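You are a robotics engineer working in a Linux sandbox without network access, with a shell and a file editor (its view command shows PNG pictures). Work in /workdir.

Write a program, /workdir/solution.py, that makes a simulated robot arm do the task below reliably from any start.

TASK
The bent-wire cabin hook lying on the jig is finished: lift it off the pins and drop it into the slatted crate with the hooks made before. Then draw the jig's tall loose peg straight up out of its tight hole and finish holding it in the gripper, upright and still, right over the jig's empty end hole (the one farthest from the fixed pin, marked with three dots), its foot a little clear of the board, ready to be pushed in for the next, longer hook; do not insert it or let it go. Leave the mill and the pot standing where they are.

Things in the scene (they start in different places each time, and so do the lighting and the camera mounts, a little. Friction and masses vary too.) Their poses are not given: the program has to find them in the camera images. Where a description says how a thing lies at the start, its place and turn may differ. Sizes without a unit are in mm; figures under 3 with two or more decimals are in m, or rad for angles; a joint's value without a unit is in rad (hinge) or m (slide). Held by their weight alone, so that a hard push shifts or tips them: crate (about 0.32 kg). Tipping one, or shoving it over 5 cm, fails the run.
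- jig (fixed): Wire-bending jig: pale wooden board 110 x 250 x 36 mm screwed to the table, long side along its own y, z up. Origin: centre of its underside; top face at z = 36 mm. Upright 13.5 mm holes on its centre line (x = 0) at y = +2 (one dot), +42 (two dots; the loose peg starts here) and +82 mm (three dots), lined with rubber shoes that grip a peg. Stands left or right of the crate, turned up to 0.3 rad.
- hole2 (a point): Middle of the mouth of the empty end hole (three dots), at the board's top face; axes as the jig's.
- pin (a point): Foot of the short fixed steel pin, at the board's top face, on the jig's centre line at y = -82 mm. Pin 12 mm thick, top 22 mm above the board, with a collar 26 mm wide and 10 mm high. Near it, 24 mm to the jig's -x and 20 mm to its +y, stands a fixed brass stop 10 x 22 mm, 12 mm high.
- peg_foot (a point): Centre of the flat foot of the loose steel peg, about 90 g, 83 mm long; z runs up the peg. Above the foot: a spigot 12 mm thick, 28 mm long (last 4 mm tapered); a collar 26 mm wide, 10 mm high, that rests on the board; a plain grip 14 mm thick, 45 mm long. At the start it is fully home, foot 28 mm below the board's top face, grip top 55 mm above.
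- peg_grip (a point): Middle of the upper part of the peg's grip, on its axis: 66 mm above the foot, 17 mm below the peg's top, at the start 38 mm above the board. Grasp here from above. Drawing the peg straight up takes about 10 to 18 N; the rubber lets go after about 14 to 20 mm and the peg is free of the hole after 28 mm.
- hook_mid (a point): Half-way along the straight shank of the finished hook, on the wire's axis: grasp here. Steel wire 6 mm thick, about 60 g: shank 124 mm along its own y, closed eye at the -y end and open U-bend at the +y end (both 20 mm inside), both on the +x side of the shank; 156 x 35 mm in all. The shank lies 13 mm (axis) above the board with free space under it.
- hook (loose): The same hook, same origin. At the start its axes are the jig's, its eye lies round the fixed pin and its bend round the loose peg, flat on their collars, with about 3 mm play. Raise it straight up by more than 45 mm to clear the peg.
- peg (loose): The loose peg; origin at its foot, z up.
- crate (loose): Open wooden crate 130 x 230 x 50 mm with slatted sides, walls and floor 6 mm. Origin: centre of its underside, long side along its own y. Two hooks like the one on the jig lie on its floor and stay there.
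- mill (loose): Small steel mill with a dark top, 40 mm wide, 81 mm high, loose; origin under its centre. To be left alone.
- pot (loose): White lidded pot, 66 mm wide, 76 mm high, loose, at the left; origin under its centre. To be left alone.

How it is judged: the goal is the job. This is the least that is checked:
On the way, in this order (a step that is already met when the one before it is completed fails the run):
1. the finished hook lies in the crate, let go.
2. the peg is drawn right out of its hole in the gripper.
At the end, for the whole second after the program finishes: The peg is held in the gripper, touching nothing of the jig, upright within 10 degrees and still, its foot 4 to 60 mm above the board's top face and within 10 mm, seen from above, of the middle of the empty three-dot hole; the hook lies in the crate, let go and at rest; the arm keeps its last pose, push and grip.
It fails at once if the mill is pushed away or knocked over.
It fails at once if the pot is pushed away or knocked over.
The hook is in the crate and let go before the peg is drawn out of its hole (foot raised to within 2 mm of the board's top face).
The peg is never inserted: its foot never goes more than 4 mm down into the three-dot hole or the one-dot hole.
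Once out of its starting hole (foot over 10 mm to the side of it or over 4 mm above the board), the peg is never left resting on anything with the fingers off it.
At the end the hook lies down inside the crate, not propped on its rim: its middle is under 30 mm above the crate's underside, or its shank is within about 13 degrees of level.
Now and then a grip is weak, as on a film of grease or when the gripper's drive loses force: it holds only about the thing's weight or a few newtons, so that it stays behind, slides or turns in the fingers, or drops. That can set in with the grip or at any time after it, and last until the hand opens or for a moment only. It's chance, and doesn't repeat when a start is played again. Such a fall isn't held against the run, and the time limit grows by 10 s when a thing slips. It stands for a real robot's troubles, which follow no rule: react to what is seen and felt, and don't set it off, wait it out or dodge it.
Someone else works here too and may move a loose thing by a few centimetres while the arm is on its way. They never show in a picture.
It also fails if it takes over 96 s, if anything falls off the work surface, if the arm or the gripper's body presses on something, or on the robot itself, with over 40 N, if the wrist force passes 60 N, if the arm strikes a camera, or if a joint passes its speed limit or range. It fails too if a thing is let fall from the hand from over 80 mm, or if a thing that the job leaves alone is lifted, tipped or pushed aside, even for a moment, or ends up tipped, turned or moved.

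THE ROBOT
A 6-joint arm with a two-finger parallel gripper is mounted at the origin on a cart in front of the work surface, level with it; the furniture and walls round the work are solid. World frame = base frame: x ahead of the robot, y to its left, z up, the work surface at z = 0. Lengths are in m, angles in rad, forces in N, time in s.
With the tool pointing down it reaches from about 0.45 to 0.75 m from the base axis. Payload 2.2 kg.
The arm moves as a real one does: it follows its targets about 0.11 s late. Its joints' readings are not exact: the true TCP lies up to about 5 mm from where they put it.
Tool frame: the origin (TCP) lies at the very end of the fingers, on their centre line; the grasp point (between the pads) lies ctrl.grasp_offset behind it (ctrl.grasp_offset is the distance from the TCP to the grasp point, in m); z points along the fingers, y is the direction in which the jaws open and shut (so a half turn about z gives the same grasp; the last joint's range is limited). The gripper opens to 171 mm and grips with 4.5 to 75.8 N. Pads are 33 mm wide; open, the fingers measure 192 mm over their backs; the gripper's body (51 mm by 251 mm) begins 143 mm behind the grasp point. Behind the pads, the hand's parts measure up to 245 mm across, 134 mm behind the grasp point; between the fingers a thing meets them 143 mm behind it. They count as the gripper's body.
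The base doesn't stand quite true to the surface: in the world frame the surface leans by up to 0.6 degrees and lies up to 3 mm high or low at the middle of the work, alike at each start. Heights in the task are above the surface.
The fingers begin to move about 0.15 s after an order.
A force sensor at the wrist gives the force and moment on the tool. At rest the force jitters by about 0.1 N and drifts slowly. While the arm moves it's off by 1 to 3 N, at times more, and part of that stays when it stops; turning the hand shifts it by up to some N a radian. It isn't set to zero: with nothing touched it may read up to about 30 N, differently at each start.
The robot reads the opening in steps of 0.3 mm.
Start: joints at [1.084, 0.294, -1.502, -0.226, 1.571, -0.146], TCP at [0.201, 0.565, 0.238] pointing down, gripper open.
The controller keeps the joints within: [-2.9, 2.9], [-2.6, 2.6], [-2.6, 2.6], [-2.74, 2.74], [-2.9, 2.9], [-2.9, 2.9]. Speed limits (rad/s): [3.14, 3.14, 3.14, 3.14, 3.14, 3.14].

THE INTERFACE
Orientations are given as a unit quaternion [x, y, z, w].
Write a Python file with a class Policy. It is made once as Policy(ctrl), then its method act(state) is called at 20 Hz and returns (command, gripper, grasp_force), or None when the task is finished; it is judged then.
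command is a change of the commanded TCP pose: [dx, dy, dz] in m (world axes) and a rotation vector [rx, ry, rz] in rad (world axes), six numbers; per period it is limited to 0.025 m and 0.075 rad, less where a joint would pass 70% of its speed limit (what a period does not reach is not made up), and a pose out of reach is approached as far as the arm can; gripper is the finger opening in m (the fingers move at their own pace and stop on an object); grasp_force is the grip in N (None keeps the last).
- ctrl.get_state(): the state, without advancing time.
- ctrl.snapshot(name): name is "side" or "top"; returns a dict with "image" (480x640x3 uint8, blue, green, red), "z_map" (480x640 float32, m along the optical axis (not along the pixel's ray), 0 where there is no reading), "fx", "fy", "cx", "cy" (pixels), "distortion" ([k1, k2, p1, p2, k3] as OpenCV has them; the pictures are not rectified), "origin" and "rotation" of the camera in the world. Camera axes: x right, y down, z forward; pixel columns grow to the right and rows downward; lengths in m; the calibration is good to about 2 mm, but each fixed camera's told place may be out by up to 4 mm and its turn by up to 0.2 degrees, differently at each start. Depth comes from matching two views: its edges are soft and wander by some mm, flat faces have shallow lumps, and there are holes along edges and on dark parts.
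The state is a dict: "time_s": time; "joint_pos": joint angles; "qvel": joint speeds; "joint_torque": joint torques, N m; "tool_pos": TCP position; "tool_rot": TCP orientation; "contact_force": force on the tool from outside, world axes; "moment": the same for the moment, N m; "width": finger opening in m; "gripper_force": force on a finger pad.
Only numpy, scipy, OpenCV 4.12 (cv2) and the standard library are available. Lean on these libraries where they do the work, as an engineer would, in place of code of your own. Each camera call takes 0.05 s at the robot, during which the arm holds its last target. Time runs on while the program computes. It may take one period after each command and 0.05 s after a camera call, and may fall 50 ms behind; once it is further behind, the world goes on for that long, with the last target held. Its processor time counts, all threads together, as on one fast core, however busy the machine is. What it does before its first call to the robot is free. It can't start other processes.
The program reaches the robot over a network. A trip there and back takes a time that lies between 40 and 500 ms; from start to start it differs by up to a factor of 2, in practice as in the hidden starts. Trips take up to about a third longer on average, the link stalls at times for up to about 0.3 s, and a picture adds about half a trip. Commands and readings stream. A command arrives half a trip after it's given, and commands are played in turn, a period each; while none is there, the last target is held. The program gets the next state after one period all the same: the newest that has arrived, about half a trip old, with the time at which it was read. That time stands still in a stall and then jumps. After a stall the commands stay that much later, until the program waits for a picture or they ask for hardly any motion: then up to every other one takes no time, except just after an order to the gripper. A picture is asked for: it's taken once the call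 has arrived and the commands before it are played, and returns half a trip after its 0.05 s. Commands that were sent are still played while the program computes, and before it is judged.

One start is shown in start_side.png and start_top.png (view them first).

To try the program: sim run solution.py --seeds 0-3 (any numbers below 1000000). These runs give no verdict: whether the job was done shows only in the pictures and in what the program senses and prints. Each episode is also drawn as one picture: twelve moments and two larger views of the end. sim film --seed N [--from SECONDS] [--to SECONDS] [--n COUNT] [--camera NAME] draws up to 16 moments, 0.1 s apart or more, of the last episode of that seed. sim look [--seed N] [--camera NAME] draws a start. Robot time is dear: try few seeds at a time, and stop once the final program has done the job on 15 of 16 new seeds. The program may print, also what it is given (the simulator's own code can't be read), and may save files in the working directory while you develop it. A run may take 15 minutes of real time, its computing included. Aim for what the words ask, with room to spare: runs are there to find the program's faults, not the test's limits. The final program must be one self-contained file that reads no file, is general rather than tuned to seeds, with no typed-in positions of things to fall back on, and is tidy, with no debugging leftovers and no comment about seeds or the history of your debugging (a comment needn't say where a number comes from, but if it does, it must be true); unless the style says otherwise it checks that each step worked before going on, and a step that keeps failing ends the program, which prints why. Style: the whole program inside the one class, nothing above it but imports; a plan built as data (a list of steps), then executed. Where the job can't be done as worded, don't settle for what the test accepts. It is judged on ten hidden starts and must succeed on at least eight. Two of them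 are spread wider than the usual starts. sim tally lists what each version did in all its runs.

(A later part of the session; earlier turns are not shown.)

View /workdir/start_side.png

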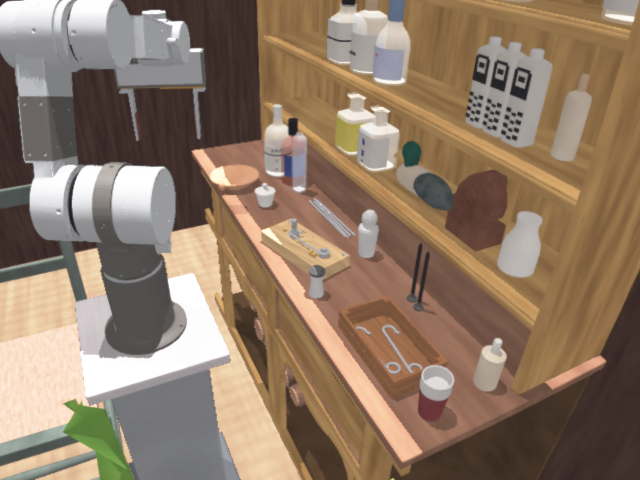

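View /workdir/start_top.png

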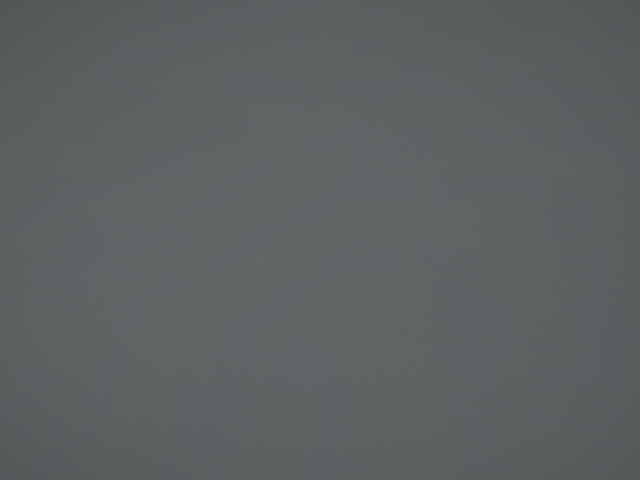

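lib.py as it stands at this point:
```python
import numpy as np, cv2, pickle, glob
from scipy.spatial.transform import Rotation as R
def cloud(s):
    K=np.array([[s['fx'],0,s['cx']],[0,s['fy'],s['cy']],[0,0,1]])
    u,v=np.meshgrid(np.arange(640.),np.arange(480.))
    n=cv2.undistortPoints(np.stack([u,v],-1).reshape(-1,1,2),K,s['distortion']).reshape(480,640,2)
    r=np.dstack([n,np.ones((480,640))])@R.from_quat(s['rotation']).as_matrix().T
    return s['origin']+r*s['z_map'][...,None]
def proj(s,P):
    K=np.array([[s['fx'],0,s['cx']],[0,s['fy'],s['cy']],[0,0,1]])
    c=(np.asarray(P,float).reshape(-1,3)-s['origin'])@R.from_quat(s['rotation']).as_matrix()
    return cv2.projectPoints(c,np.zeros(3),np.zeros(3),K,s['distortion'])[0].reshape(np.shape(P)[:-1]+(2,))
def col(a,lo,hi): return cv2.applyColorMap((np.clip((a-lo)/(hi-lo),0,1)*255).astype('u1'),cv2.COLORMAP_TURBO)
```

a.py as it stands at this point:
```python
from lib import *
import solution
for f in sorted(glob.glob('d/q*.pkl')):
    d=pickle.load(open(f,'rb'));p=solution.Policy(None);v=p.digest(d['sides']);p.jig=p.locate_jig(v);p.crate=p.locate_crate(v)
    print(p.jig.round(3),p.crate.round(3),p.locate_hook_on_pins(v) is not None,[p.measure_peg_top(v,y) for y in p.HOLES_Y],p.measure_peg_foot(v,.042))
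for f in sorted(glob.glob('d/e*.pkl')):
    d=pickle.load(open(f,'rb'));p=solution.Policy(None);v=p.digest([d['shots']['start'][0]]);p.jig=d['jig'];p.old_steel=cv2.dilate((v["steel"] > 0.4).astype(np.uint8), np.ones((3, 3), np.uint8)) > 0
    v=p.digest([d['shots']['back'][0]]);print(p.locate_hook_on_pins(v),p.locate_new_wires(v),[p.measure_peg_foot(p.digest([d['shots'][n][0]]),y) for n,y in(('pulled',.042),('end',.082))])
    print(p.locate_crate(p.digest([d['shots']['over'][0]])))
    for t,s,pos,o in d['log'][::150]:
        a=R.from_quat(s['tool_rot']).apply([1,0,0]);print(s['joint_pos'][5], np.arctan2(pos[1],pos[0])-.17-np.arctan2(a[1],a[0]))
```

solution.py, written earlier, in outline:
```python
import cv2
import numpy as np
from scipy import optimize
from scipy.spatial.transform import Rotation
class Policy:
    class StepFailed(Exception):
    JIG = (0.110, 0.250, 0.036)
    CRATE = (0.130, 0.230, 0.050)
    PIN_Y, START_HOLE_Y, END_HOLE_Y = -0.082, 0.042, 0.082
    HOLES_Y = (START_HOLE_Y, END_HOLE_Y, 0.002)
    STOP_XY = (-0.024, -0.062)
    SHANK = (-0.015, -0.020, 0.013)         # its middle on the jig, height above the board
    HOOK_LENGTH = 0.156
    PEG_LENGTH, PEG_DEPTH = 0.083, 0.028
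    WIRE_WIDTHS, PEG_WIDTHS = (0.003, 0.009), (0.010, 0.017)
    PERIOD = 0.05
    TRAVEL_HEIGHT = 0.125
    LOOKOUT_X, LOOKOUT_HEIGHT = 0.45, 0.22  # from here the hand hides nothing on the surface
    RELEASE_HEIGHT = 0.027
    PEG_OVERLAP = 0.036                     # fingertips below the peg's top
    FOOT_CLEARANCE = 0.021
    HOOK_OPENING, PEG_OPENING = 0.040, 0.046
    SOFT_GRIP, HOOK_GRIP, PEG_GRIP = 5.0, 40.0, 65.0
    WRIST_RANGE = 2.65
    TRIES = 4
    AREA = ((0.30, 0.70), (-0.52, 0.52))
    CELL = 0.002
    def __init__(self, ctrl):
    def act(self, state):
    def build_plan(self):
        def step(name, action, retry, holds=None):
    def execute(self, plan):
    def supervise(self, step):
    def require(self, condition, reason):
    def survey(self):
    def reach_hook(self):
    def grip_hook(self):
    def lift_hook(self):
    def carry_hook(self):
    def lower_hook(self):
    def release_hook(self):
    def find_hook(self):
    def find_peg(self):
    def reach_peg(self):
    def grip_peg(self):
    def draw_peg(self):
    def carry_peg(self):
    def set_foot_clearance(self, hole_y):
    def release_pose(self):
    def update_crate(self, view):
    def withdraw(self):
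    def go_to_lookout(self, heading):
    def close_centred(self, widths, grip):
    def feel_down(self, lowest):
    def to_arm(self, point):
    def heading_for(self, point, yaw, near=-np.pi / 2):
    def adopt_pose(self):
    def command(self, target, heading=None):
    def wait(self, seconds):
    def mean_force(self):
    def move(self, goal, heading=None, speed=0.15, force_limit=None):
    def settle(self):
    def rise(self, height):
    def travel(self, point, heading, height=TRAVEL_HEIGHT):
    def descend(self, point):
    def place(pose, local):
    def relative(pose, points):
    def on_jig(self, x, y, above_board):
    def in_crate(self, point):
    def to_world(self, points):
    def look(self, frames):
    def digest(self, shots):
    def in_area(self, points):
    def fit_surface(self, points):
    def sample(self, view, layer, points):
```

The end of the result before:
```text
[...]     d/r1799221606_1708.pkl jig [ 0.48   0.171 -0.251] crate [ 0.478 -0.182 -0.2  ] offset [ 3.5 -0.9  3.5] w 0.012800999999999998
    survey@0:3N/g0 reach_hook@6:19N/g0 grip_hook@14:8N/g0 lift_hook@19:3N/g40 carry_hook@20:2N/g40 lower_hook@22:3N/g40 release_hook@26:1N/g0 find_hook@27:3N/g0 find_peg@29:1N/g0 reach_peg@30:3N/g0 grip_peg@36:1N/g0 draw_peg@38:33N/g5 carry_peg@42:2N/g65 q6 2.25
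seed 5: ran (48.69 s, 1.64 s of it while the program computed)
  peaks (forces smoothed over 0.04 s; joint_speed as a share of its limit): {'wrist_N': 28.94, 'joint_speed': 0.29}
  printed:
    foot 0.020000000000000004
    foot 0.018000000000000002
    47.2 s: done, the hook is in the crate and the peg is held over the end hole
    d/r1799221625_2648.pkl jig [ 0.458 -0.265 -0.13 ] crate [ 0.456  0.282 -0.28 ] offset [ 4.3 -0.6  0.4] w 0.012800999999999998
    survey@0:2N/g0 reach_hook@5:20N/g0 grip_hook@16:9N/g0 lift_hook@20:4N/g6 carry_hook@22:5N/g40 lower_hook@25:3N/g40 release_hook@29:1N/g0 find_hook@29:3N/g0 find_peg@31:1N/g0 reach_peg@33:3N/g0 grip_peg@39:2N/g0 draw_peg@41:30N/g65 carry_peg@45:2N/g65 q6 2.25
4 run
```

```bash
cd /workdir; sim run dev.py --seeds 6-17 | grep -v -e drawn -e printed -e '^    foot' | sed 's/peaks.*limit)://' ; cat > ends.py <<'E'
from lib import *
import sys
o=[]
for f in sorted(glob.glob('d/r*.pkl'))[-int(sys.argv[1]):]:
    d=pickle.load(open(f,'rb'));s=d['views'][-1][2][-1];r=[]
    for P in(np.r_[d['jig'][:2],.05],np.r_[d['crate'][:2],.03]):
        u,v=proj(s,P).astype(int);r.append(s['image'][v-55:v+45,u-55:u+55])
    im=cv2.resize(np.hstack(r),None,fx=2.5,fy=2.5,interpolation=cv2.INTER_CUBIC);cv2.putText(im,f[-9:-4],(2,15),0,.5,(0,255,0));o.append(im)
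while len(o)%4:o.append(o[0]*0)
cv2.imwrite('a.png',np.vstack([np.hstack(o[i:i+4]) for i in range(0,len(o),4)]))
E
python3 ends.py 16
```

View /workdir/a.png

```text
seed 6: ran (47.38 s, 1.6 s of it while the program computed)
   {'wrist_N': 29.28, 'joint_speed': 0.29}
    45.8 s: done, the hook is in the crate and the peg is held over the end hole
    d/r1799221888_2456.pkl jig [ 0.462  0.246 -0.075] crate [ 0.466 -0.146 -0.12 ] offset [ 0.   0.  -1.9] w 0.012800999999999998
    survey@0:1N/g0 reach_hook@6:20N/g0 grip_hook@16:1N/g0 lift_hook@18:2N/g5 carry_hook@20:3N/g40 lower_hook@22:2N/g40 release_hook@26:1N/g0 find_hook@27:2N/g0 find_peg@29:2N/g0 reach_peg@31:3N/g0 grip_peg@37:1N/g0 draw_peg@39:29N/g65 carry_peg@43:2N/g65 q6 2.11
seed 7: ran (47.81 s, 1.88 s of it while the program computed)
   {'wrist_N': 31.92, 'joint_speed': 0.29}
    46.3 s: done, the hook is in the crate and the peg is held over the end hole
    d/r1799221880_1755.pkl jig [ 0.512 -0.176 -0.168] crate [0.45 0.24 0.16] offset [ 5.9 -1.   1.1] w 0.012800999999999998
    survey@0:2N/g0 reach_hook@6:18N/g0 grip_hook@16:10N/g0 lift_hook@20:4N/g40 carry_hook@22:2N/g40 lower_hook@24:3N/g40 release_hook@28:1N/g0 find_hook@29:3N/g0 find_peg@31:1N/g0 reach_peg@33:2N/g0 grip_peg@38:1N/g0 draw_peg@40:35N/g65 carry_peg@44:2N/g65 q6 2.17
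seed 8: ran (44.53 s, 1.66 s of it while the program computed)
   {'wrist_N': 24.43, 'joint_speed': 0.28}; upsets: ['crate was moved 16 mm at 18.3 s']
    42.9 s: done, the hook is in the crate and the peg is held over the end hole
    d/r1799221861_2086.pkl jig [0.46  0.209 0.172] crate [ 0.484 -0.128 -0.08 ] offset [0.6 0.1 5.2] w 0.012800999999999998
    survey@0:2N/g0 reach_hook@5:17N/g0 grip_hook@14:3N/g0 lift_hook@16:5N/g40 carry_hook@17:5N/g40 lower_hook@19:3N/g40 release_hook@23:2N/g0 find_hook@24:3N/g0 find_peg@26:2N/g0 reach_peg@28:3N/g0 grip_peg@33:4N/g0 draw_peg@36:28N/g65 carry_peg@41:3N/g65 q6 1.83
seed 9: ran (47.21 s, 1.4 s of it while the program computed)
   {'wrist_N': 25.21, 'joint_speed': 0.28}; upsets: ['crate was moved 22 mm at 22.4 s']
    45.7 s: done, the hook is in the crate and the peg is held over the end hole
    d/r1799221873_1336.pkl jig [ 0.471 -0.134  0.166] crate [0.432 0.242 0.28 ] offset [5.7 1.  4.1] w 0.012800999999999998
    survey@0:2N/g0 reach_hook@5:21N/g0 grip_hook@14:10N/g0 lift_hook@19:3N/g40 carry_hook@21:3N/g40 lower_hook@23:4N/g40 release_hook@27:1N/g0 find_hook@28:3N/g0 find_peg@30:1N/g0 reach_peg@32:2N/g0 grip_peg@37:1N/g0 draw_peg@39:26N/g65 carry_peg@43:2N/g65 q6 1.83
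seed 10: ran (48.53 s, 1.69 s of it while the program computed)
   {'wrist_N': 26.54, 'joint_speed': 0.31}
    47.0 s: done, the hook is in the crate and the peg is held over the end hole
    d/r1799222047_2544.pkl jig [ 0.458  0.254 -0.201] crate [ 0.456 -0.286  0.2  ] offset [ 4.2 -0.9 -0.5] w 0.012800999999999998
    survey@0:2N/g0 reach_hook@5:20N/g0 grip_hook@15:9N/g0 lift_hook@19:3N/g3 carry_hook@21:3N/g40 lower_hook@24:2N/g40 release_hook@27:1N/g0 find_hook@28:3N/g0 find_peg@30:1N/g0 reach_peg@32:2N/g0 grip_peg@38:2N/g0 draw_peg@41:27N/g65 carry_peg@45:1N/g65 q6 2.23
seed 11: ran (49.76 s, 1.52 s of it while the program computed)
   {'wrist_N': 29.48, 'joint_speed': 0.3}
    45.0 s: the peg's foot is 30 mm above the board, correcting
    48.3 s: done, the hook is in the crate and the peg is held over the end hole
    d/r1799222061_2888.pkl jig [ 0.451  0.289 -0.261] crate [ 0.45 -0.3  -0.24] offset [ 3.3 -0.9  0.4] w 0.012800999999999998
    survey@0:3N/g0 reach_hook@5:21N/g0 grip_hook@15:5N/g0 lift_hook@19:5N/g40 carry_hook@20:2N/g40 lower_hook@23:2N/g40 release_hook@27:1N/g0 find_hook@28:3N/g0 find_peg@30:1N/g0 reach_peg@32:4N/g0 grip_peg@38:3N/g0 draw_peg@41:30N/g65 carry_peg@46:1N/g65 q6 2.35
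seed 12: ran (63.34 s, 2.0 s of it while the program computed)
   {'wrist_N': 29.72, 'joint_speed': 0.39}
    29.8 s: the hook is not in the crate, fetching it from [ 0.495 -0.131  0.057]
    44.2 s: 'grip hook' failed: the fingers close to 0.5 mm
    61.8 s: done, the hook is in the crate and the peg is held over the end hole
    d/r1799222150_2109.pkl jig [ 0.455 -0.211 -0.189] crate [ 0.442  0.222 -0.24 ] offset [ 5. -1.  7.] w 0.012800999999999998
    survey@0:3N/g0 reach_hook@5:19N/g0 grip_hook@15:10N/g0 lift_hook@19:2N/g28 carry_hook@21:2N/g28 lower_hook@23:2N/g28 release_hook@27:1N/g0 find_hook@28:2N/g0 find_peg@47:0N/g0 reach_peg@48:3N/g0 grip_peg@53:1N/g0 draw_peg@55:31N/g5 carry_peg@59:2N/g65 q6 2.19
seed 13: ran (51.63 s, 1.57 s of it while the program computed)
   {'wrist_N': 25.21, 'joint_speed': 0.29}; upsets: ['crate was moved 32 mm at 5.3 s']
    50.1 s: done, the hook is in the crate and the peg is held over the end hole
    d/r1799222111_1522.pkl jig [ 0.469 -0.152 -0.142] crate [ 0.478  0.134 -0.32 ] offset [ 4.6 -0.7  1.1] w 0.012800999999999998
    survey@0:2N/g0 reach_hook@6:18N/g0 grip_hook@18:11N/g0 lift_hook@22:4N/g5 carry_hook@24:2N/g40 lower_hook@26:4N/g40 release_hook@30:2N/g0 find_hook@31:3N/g0 find_peg@33:1N/g0 reach_peg@36:4N/g0 grip_peg@41:2N/g0 draw_peg@43:27N/g5 carry_peg@47:2N/g65 q6 2.14
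seed 14: ran (46.27 s, 1.52 s of it while the program computed)
   {'wrist_N': 29.09, 'joint_speed': 0.28}
    44.7 s: done, the hook is in the crate and the peg is held over the end hole
    d/r1799222244_2172.pkl jig [ 0.469 -0.217  0.225] crate [0.45 0.27 0.12] offset [3.4 0.8 4.6] w 0.012800999999999998
    survey@0:2N/g0 reach_hook@5:24N/g0 grip_hook@14:6N/g0 lift_hook@18:3N/g40 carry_hook@20:5N/g40 lower_hook@23:3N/g40 release_hook@26:1N/g0 find_hook@27:3N/g0 find_peg@29:0N/g0 reach_peg@31:4N/g0 grip_peg@36:3N/g0 draw_peg@39:29N/g65 carry_peg@43:2N/g65 q6 1.83
seed 15: ran (71.84 s, 2.08 s of it while the program computed)
   {'wrist_N': 25.76, 'joint_speed': 0.49}
    28.4 s: the hook is not in the crate, fetching it from [0.446 0.102 0.044]
    39.8 s: 'grip hook' failed: the fingers close to 0.5 mm
    54.2 s: 'draw peg' failed: the thing has slipped out of the fingers
    70.3 s: done, the hook is in the crate and the peg is held over the end hole
    d/r1799222385_1956.pkl jig [ 0.443  0.196 -0.27 ] crate [ 0.462 -0.258 -0.08 ] offset [ 3.4 -0.9  6.9] w 0.012800999999999998
    survey@0:3N/g0 reach_hook@6:22N/g0 grip_hook@14:6N/g0 lift_hook@18:3N/g40 carry_hook@20:3N/g40 lower_hook@22:2N/g40 release_hook@25:1N/g0 find_hook@26:4N/g0 find_peg@42:13N/g0 reach_peg@44:2N/g0 grip_peg@49:2N/g0 draw_peg@51:26N/g14 carry_peg@68:2N/g65 q6 2.27
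seed 16: ran (44.66 s, 1.55 s of it while the program computed)
   {'wrist_N': 24.0, 'joint_speed': 0.29}; upsets: ['crate was moved 20 mm at 5.0 s']
    43.1 s: done, the hook is in the crate and the peg is held over the end hole
    d/r1799222314_2390.pkl jig [ 0.436 -0.239 -0.088] crate [0.474 0.13  0.2  ] offset [ 0.5 -0.   4.3] w 0.012800999999999998
    survey@0:2N/g0 reach_hook@5:21N/g0 grip_hook@15:2N/g0 lift_hook@17:3N/g40 carry_hook@19:2N/g40 lower_hook@21:3N/g40 release_hook@25:1N/g0 find_hook@26:3N/g0 find_peg@28:1N/g0 reach_peg@29:3N/g0 grip_peg@34:2N/g0 draw_peg@37:23N/g65 carry_peg@41:2N/g65 q6 2.09
seed 17: ran (44.65 s, 1.51 s of it while the program computed)
   {'wrist_N': 21.83, 'joint_speed': 0.29}
    43.2 s: done, the hook is in the crate and the peg is held over the end hole
    d/r1799222332_1446.pkl jig [ 0.496  0.145 -0.075] crate [ 0.494 -0.254  0.08 ] offset [ 5.8 -0.4  3.6] w 0.012800999999999998
    survey@0:2N/g0 reach_hook@5:18N/g0 grip_hook@13:10N/g0 lift_hook@18:4N/g40 carry_hook@19:3N/g40 lower_hook@22:2N/g40 release_hook@25:1N/g0 find_hook@26:2N/g0 find_peg@28:1N/g0 reach_peg@29:2N/g0 grip_peg@35:3N/g0 draw_peg@37:22N/g65 carry_peg@41:1N/g65 q6 2.07
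12 run
```

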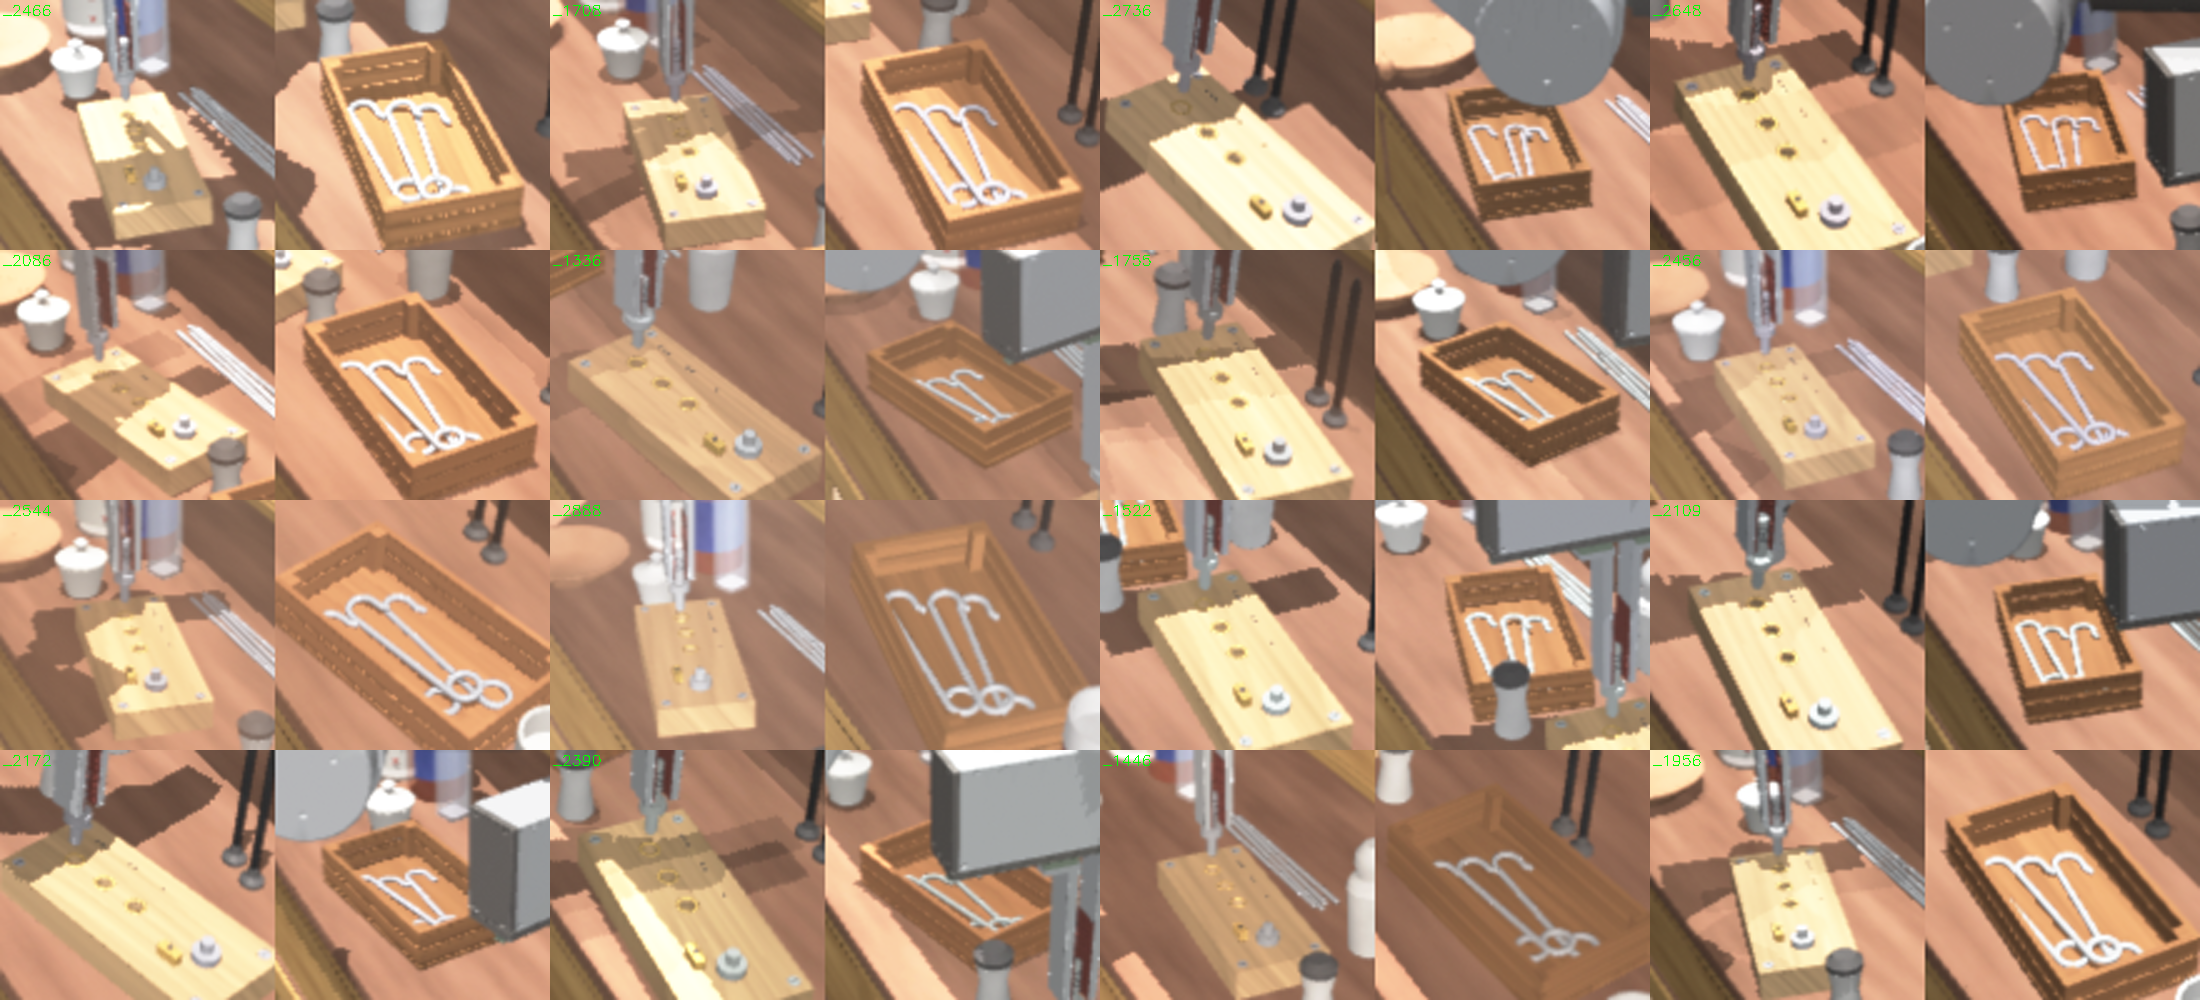

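```bash
cd /workdir; cat > a.py <<'E'
from lib import *
import solution
np.set_printoptions(precision=1,suppress=True,linewidth=250)
o=[]
for k in('2109','1956'):
    d=pickle.load(open(glob.glob('d/r*_%s.pkl'%k)[0],'rb'));p=solution.Policy(None);v=p.digest(d['views'][0][2]);p.jig=d['jig'];p.crate=d['crate'];p.old_steel=cv2.dilate((v["steel"] > 0.4).astype(np.uint8), np.ones((3, 3), np.uint8)) > 0
    sh=[x for x in d['views'] if x[0]=='find hook'][0][2];v=p.digest(sh)
    got=[];fw=p.fit_wire;p.fit_wire=lambda P:(got.append(P),fw(P))[1]
    print(p.locate_hook_on_pins(v),p.locate_new_wires(v))
    im=sh[0]['image'].copy();uv=proj(sh[0],p.to_world(got[0])).round().astype(int);im[uv[:,1],uv[:,0]]=(255,0,0);o.append(im[170:400,230:470])
cv2.imwrite('a.png',cv2.resize(np.hstack(o),None,fx=4,fy=4,interpolation=cv2.INTER_NEAREST))
f0=None
for i,(t,s,pos,op) in enumerate(d['log']):
    if t=='draw peg' and f0 is None: f0=s['contact_force'];z0=s['tool_pos'][2]
    if f0 is not None and s['time_s']<57 and i%2: print(t,'%.2f'%s['time_s'],'%.1f'%((s['tool_pos'][2]-z0)*1000),s['contact_force']-f0,'w%.1f g%.1f'%(s['width']*1000,s['gripper_force']))
d=pickle.load(open(glob.glob('d/r*_2109.pkl')[0],'rb'))
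print([(round(s['time_s'],1),round(s['gripper_force'])) for t,s,_,_ in d['log'][::4] if 17<s['time_s']<28])
np.set_printoptions(precision=0)
for f in sorted(glob.glob('d/r*.pkl')):
    d=pickle.load(open(f,'rb'));p=solution.Policy(None);p.plane=d['plane'];p.jig=d['jig']
    for t,_,sh in d['views']:
        if t in('draw peg','carry peg'):
            v=p.digest(sh);y=.042 if t[0]=='d' else .082;h,s=p.peg_profile(v,y);c=v['colour']
            print(f[-8:-4],t[0],round(p.measure_peg_foot(v,y)*1000),(s*1000)[:48:3],p.sample(v,c[...,0]-c[...,2],p.on_jig(0,y,h))[:48:3]*100)
E
python3 a.py
```

View /workdir/a.png

```text
None [{'middle': array([0.4, 0.3, 0. ]), 'way': array([ 0.3,  1. , -0.1])}, {'middle': array([ 0.5, -0.1,  0.1]), 'way': array([ 0.6,  0.6, -0.5])}]
None [{'middle': array([ 0.5, -0.3,  0. ]), 'way': array([ 0. ,  1. , -0.1])}, {'middle': array([0.4, 0.1, 0. ]), 'way': array([-0.4,  0.9,  0. ])}]
draw peg 50.88 0.0 [0. 0. 0.] w13.6 g13.6
draw peg 50.95 0.0 [0.1 0.  0.1] w13.6 g13.6
draw peg 51.06 0.0 [ 0.1 -0.1 -0.1] w13.6 g13.6
draw peg 51.18 0.0 [ 0.1 -0.1 -0. ] w13.6 g13.6
draw peg 51.25 0.0 [-0.  -0.1  0.1] w13.6 g13.6
draw peg 51.36 0.0 [ 0.1 -0.1  0. ] w13.6 g13.6
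draw peg 51.45 0.0 [ 1.2  0.4 -0.6] w13.6 g13.6
draw peg 51.57 1.1 [ 1.5 -0.4 -1. ] w13.6 g13.6
draw peg 51.68 2.9 [ 1.  -0.2 -0.9] w13.6 g13.6
draw peg 51.77 4.1 [ 0.8 -0.1 -1. ] w13.6 g13.6
draw peg 51.88 5.4 [ 0.9 -0.3 -1. ] w13.6 g13.6
draw peg 51.98 6.8 [ 0.8 -0.  -0.8] w13.6 g13.6
draw peg 52.08 7.9 [ 0.5 -0.2 -1. ] w13.6 g13.6
draw peg 52.16 8.9 [ 0.3 -0.1 -1. ] w13.6 g13.6
draw peg 52.27 10.3 [ 0.1 -0.  -1.2] w13.6 g13.6
draw peg 52.37 11.5 [ 0.1  0.  -0.7] w13.6 g13.6
draw peg 52.48 12.8 [-0.1  0.2 -0.9] w13.6 g13.6
draw peg 52.57 13.9 [-0.1  0.3 -0.9] w13.6 g13.6
draw peg 52.66 15.0 [-0.3 -0.  -0.8] w13.6 g13.6
draw peg 52.75 16.1 [-0.1  0.1 -0.9] w13.6 g13.6
draw peg 52.87 17.5 [-0.2  0.2 -0.9] w13.6 g13.6
draw peg 52.97 18.8 [ 0.   0.1 -0.8] w13.6 g13.6
draw peg 53.08 20.1 [-0.4  0.2 -0.8] w13.6 g13.6
draw peg 53.17 21.3 [-0.7  0.2 -0.7] w13.6 g13.6
draw peg 53.26 22.2 [-0.6  0.  -0.9] w13.3 g13.6
draw peg 53.38 23.6 [-0.6  0.1 -0.7] w13.3 g13.6
draw peg 53.48 25.0 [-0.5  0.  -0.9] w13.3 g13.6
draw peg 53.58 26.1 [-0.4  0.2 -0.9] w13.3 g13.6
draw peg 53.65 27.0 [-0.2  0.2 -0.8] w13.3 g13.6
draw peg 53.77 28.4 [-0.3  0.  -0.7] w13.1 g13.6
draw peg 53.86 29.5 [-0.4  0.2 -1. ] w13.1 g13.6
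draw peg 53.97 30.8 [-0.6 -0.  -1. ] w12.8 g13.6
draw peg 54.08 32.1 [-0.7  0.3 -0.7] w12.5 g13.6
draw peg 54.15 33.0 [-0.6  0.2 -0.8] w12.0 g13.6
find peg 54.26 36.2 [0.3 0.9 4.4] w3.0 g1.1
find peg 54.36 36.4 [-0.4  0.8  0.4] w0.5 g0.0
find peg 54.42 37.5 [-0.6 -0.8 -0.5] w0.5 g0.0
find peg 54.54 43.5 [-0.1  0.2  1.3] w0.5 g0.0
find peg 54.67 44.2 [ 0.   0.2 -0.1] w5.5 g0.0
find peg 54.77 44.4 [-0.   0.3  0.9] w16.3 g0.0
find peg 54.88 44.1 [-0.6  0.  -0. ] w27.9 g0.0
find peg 54.98 44.1 [-0.1 -0.2  0.3] w29.9 g0.0
find peg 55.08 43.7 [-0.1  0.4 -0.1] w29.9 g0.0
find peg 55.18 48.6 [-0.7  0.2 -1. ] w30.1 g0.0
find peg 55.28 60.1 [-0.1  0.1  0.8] w30.1 g0.0
find peg 55.34 65.8 [-0.1  0.3  1.4] w30.1 g0.0
find peg 55.34 65.8 [-0.1  0.3  1.4] w30.1 g0.0
find peg 55.58 76.1 [-1.2 -0.7 -0.7] w30.1 g0.0
find peg 55.63 81.7 [-0.1  0.1  2.9] w30.1 g0.0
find peg 55.78 82.1 [-0.5 -0.2 -3.3] w30.1 g0.0
find peg 55.88 95.9 [-0.8 -0.3  0.2] w30.1 g0.0
find peg 55.97 116.6 [0.  0.1 1.1] w30.1 g0.0
find peg 56.08 138.6 [-0.5  0.3  0.7] w30.1 g0.0
find peg 56.16 152.6 [-0.4 -0.1  1.1] w30.1 g0.0
find peg 56.27 164.3 [0.2 0.6 1.9] w30.1 g0.0
find peg 56.37 164.8 [0.1 0.4 0.9] w30.1 g0.0
find peg 56.45 163.8 [-0.3  0.3  0.1] w30.1 g0.0
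find peg 56.58 164.0 [-0.3  0.4  0.3] w30.1 g0.0
[(17.1, 5), (17.3, 5), (17.5, 5), (17.7, 5), (17.9, 5), (18.1, 5), (18.3, 5), (18.5, 5), (18.7, 5), (18.9, 5), (19.1, 5), (19.3, 28), (19.5, 28), (19.7, 28), (19.9, 28), (20.1, 28), (20.3, 28), (20.5, 28), (20.7, 28), (20.9, 28), (21.1, 28), (21.3, 28), (21.5, 28), (21.7, 28), (21.9, 28), (22.1, 28), (22.3, 28), (22.5, 28), (22.7, 28), (22.9, 28), (23.1, 28), (23.3, 28), (24.3, 28), (24.5, 28), (24.7, 28), (24.9, 28), (25.1, 28), (25.3, 28), (25.5, 28), (25.7, 28), (25.9, 28), (26.1, 28), (26.3, 28), (26.5, 28), (26.7, 28), (26.9, 28), (27.1, 28), (27.3, 0), (27.5, 0), (27.7, 0), (27.9, 0)]
2466 d 20 [ 1. -0.  2.  1.  3.  5.  9. 15. 20. 25. 27. 32. 35. 40. 48. 52.] [-46. -41. -17. -14. -14. -17. -21. -18.  -3.  -0.   0.  -0.  -0.   0.   1.   2.]
2466 c 20 [ 2.  3.  2.  2.  4.  5. 10. 18. 23. 25. 29. 31. 35. 41. 46. 51.] [-48. -42. -30. -15. -14. -16. -21. -12.  -2.   1.   2.   1.   1.   1.   2.   2.]
1708 d 21 [-4. -3. -2. -2. -1.  3.  7. 15. 21. 27. 29. 33. 35. 38. 45. 51.] [-48. -52. -48. -37. -31. -32. -32. -23.  -7.  -5.  -6.  -6.  -6.  -5.  -5.  -3.]
1708 c 20 [-3. -3. -2. -2.  1.  5. 11. 17. 21. 24. 25. 27. 30. 34. 41. 50.] [-48. -52. -46. -36. -32. -33. -34. -20.  -7.  -4.  -3.  -3.  -3.  -3.  -3.  -2.]
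2736 d 16 [-5. -4. -4. -1.  6. 14. 22. 27. 28. 32. 34. 38. 43. 49. 54. 55.] [-43. -45. -50. -47. -44. -39. -20.  -4.   0.   0.   0.  -0.   0.  -0.   0.   0.]
2736 c 26 [   -3.    -1.     2.     2.     2.     3. -1000. -1000.    20.    26.    29.    33.    38.    43.    50.    55.] [-43. -46. -50. -47. -43. -37. -19.  -4.  -0.  -0.  -0.   0.   1.   0.   0.   0.]
2648 d 20 [-3. -2. -0.  2.  3.  4.  9. 20. 26. 30. 33. 37. 44. 49. 53. 57.] [-47. -51. -60. -59. -51. -44. -27. -10.  -4.  -2.  -2.  -2.  -1.  -1.  -2.  -2.]
2648 c 18 [-4. -3. -1. -1.  2.  7. 13. 21. 27. 31. 35. 39. 44. 50. 53. 56.] [-47. -52. -61. -57. -49. -41. -20.  -7.  -3.  -2.  -2.  -2.  -2.  -1.  -2.  -2.]
2086 d 18 [-2. -3. -2. -1.  3.  9. 15. 20. 26. 28. 31. 33. 35. 40. 44. 48.] [-54. -58. -48. -39. -37. -37. -34. -24. -12.  -9.  -8.  -8.  -8.  -8.  -7.  -7.]
2086 c 23 [-3. -0.  1.  1.  1.  4.  9. 10. 15. 22. 26. 28. 34. 38. 42. 45.] [-54. -55. -51. -39. -38. -40. -35. -20. -11.  -9.  -8.  -8.  -7.  -8.  -7.  -7.]
1336 d 20 [-2. -0.  0.  1.  2.  5. 10. 15. 22. 27. 30. 33. 36. 42. 49. 53.] [-47. -50. -56. -51. -48. -45. -29.  -5.   1.   1.   1.   1.   2.   1.   1.   1.]
1336 c 19 [-2. -3.  0.  0.  1.  5. 13. 21. 26. 30. 34. 38. 41. 47. 53. 56.] [-48. -51. -57. -51. -48. -46. -32.  -6.  -1.  -0.   0.   0.  -0.   0.   1.   1.]
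1755 d 17 [-5. -4. -4. -3.  2. 10. 19. 24. 28. 31. 33. 36. 43. 49. 51. 55.] [-47. -52. -54. -50. -48. -46. -29. -13.  -8.  -7.  -7.  -7.  -7.  -7.  -6.  -5.]
1755 c 16 [-2. -5. -3. -3.  5. 13. 19. 25. 28. 30. 33. 39. 45. 49. 53. 56.] [-48. -51. -55. -48. -47. -44. -21.  -9.  -8.  -8.  -8.  -7.  -7.  -7.  -6.  -5.]
2456 d 21 [-2. -2.  1.  2.  1.  4.  8. 15. 21. 26. 30. 34. 36. 40. 46. 49.] [-46. -49. -49. -43. -41. -39. -22.  -5.   3.   4.   4.   4.   4.   4.   4.   5.]
2456 c 19 [-2. -2. -1. -2.  2.  6. 11. 15. 23. 26. 27. 31. 36. 39. 44. 49.] [-46. -49. -49. -43. -42. -38. -20.  -5.   2.   4.   4.   4.   4.   4.   5.   5.]
2544 d 20 [-1.  1.  1. -1.  0.  4.  9. 18. 23. 25. 28. 33. 39. 44. 49. 54.] [-52. -57. -53. -49. -49. -46. -36. -13.  -9.  -7.  -7.  -7.  -7.  -7.  -6.  -4.]
2544 c 18 [-2.  1. -1. -0.  2.  7. 12. 17. 23. 26. 28. 30. 34. 38. 44. 49.] [-53. -55. -55. -51. -49. -44. -27. -12.  -7.  -7.  -7.  -7.  -7.  -7.  -5.  -4.]
2888 d 30 [   -3.    -1.     0.    -1.    -1.    -1. -1000. -1000. -1000. -1000.    27.    30.    35.    38.    41.    47.] [-42. -45. -48. -44. -43. -42. -32. -12.  -1.  -0.  -0.  -0.   0.   0.   0.  -0.]
2888 d 15 [ 1. -0.  1.  6.  9. 13. 17. 20. 24. 25. 29. 33. 37. 42. 46. 47.] [-41. -44. -42. -22.  -8.  -2.  -0.   0.   0.   0.   0.  -0.   0.   0.   0.  -0.]
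2888 c 15 [ 1. -1.  0. -0.  7. 10. 14. 19. 21. 23. 27. 34. 39. 41. 44. 48.] [-42. -44. -43. -25.  -9.  -2.  -0.  -0.  -0.   0.   0.   0.  -0.  -0.  -0.  -0.]
1522 d 15 [-4. -4. -2.  3.  9. 16. 20. 27. 29. 32. 35. 39. 44. 48. 52. 55.] [-46. -49. -54. -49. -45. -39. -15.   2.   3.   3.   3.   3.   4.   4.   4.   4.]
1522 c 18 [-4. -4. -2.  0.  1.  7. 13. 19. 24. 24. 27. 36. 41. 47. 52. 53.] [-46. -49. -56. -48. -45. -37. -10.   1.   3.   3.   3.   4.   3.   3.   3.   3.]
2109 d 21 [-4. -4. -2.  0. -1.  3.  9. 15. 21. 28. 32. 34. 40. 42. 46. 51.] [-43. -47. -57. -53. -46. -41. -22.  -4.   2.   3.   3.   3.   4.   3.   3.   3.]
2109 c 20 [-2. -2. -1.  1.  3.  4. 11. 20. 26. 29. 33. 36. 42. 47. 52. 56.] [-42. -48. -58. -49. -45. -41. -18.  -1.   2.   4.   3.   4.   4.   4.   3.   3.]
2172 d 20 [-3. -3. -1.  1.  2.  3. 11. 19. 26. 30. 32. 38. 41. 47. 54. 58.] [-47. -48. -56. -53. -46. -36. -14.  -0.   2.   2.   1.   1.   1.   2.   2.   1.]
2172 c 20 [-4. -1. -1. -1.  2.  4. 11. 21. 26. 29. 32. 36. 40. 43. 48. 54.] [-47. -50. -56. -53. -45. -37. -16.  -0.   1.   1.   1.   1.   2.   2.   2.   1.]
2390 d 21 [-6. -4. -2. -1.  1.  3.  8. 15. 22. 27. 32. 36. 41. 45. 51. 54.] [-47. -50. -60. -54. -47. -42. -23.  -4.   0.   1.   1.   1.   1.   1.   1.   0.]
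2390 c 18 [-1.  1.  2.  3.  2.  8. 16. 23. 28. 30. 34. 38. 45. 49. 53. 56.] [-47. -49. -60. -53. -48. -45. -20.  -3.   0.   1.   1.   1.   1.   1.   0.   0.]
1446 d 20 [-1. -0.  0. -0.  3.  5. 10. 16. 23. 28. 32. 32. 35. 38. 40. 43.] [-53. -55. -59. -53. -51. -48. -35. -17.  -7.  -5.  -5.  -5.  -5.  -5.  -5.  -5.]
1446 c 19 [-2. -2. -0.  0.  2.  8. 11. 16. 21. 24. 28. 30. 31. 36. 42. 48.] [-53. -58. -58. -53. -50. -47. -29. -12.  -6.  -5.  -5.  -5.  -5.  -5.  -5.  -5.]
1956 d 22 [-0.  3. -0.  1.  0.  2.  6. 13. 21. 25. 29. 32. 35. 38. 43. 48.] [-46. -51. -53. -47. -44. -41. -30.  -7.  -1.  -0.   1.   1.   1.   1.   1.   2.]
1956 c 21 [-1. -2. -1.  0.  0.  1.  8. 14. 19. 22. 24. 27. 31. 36. 42. 48.] [-48. -53. -51. -45. -43. -40. -31. -10.  -2.   1.   1.   1.  -0.  -0.   1.   2.]
```

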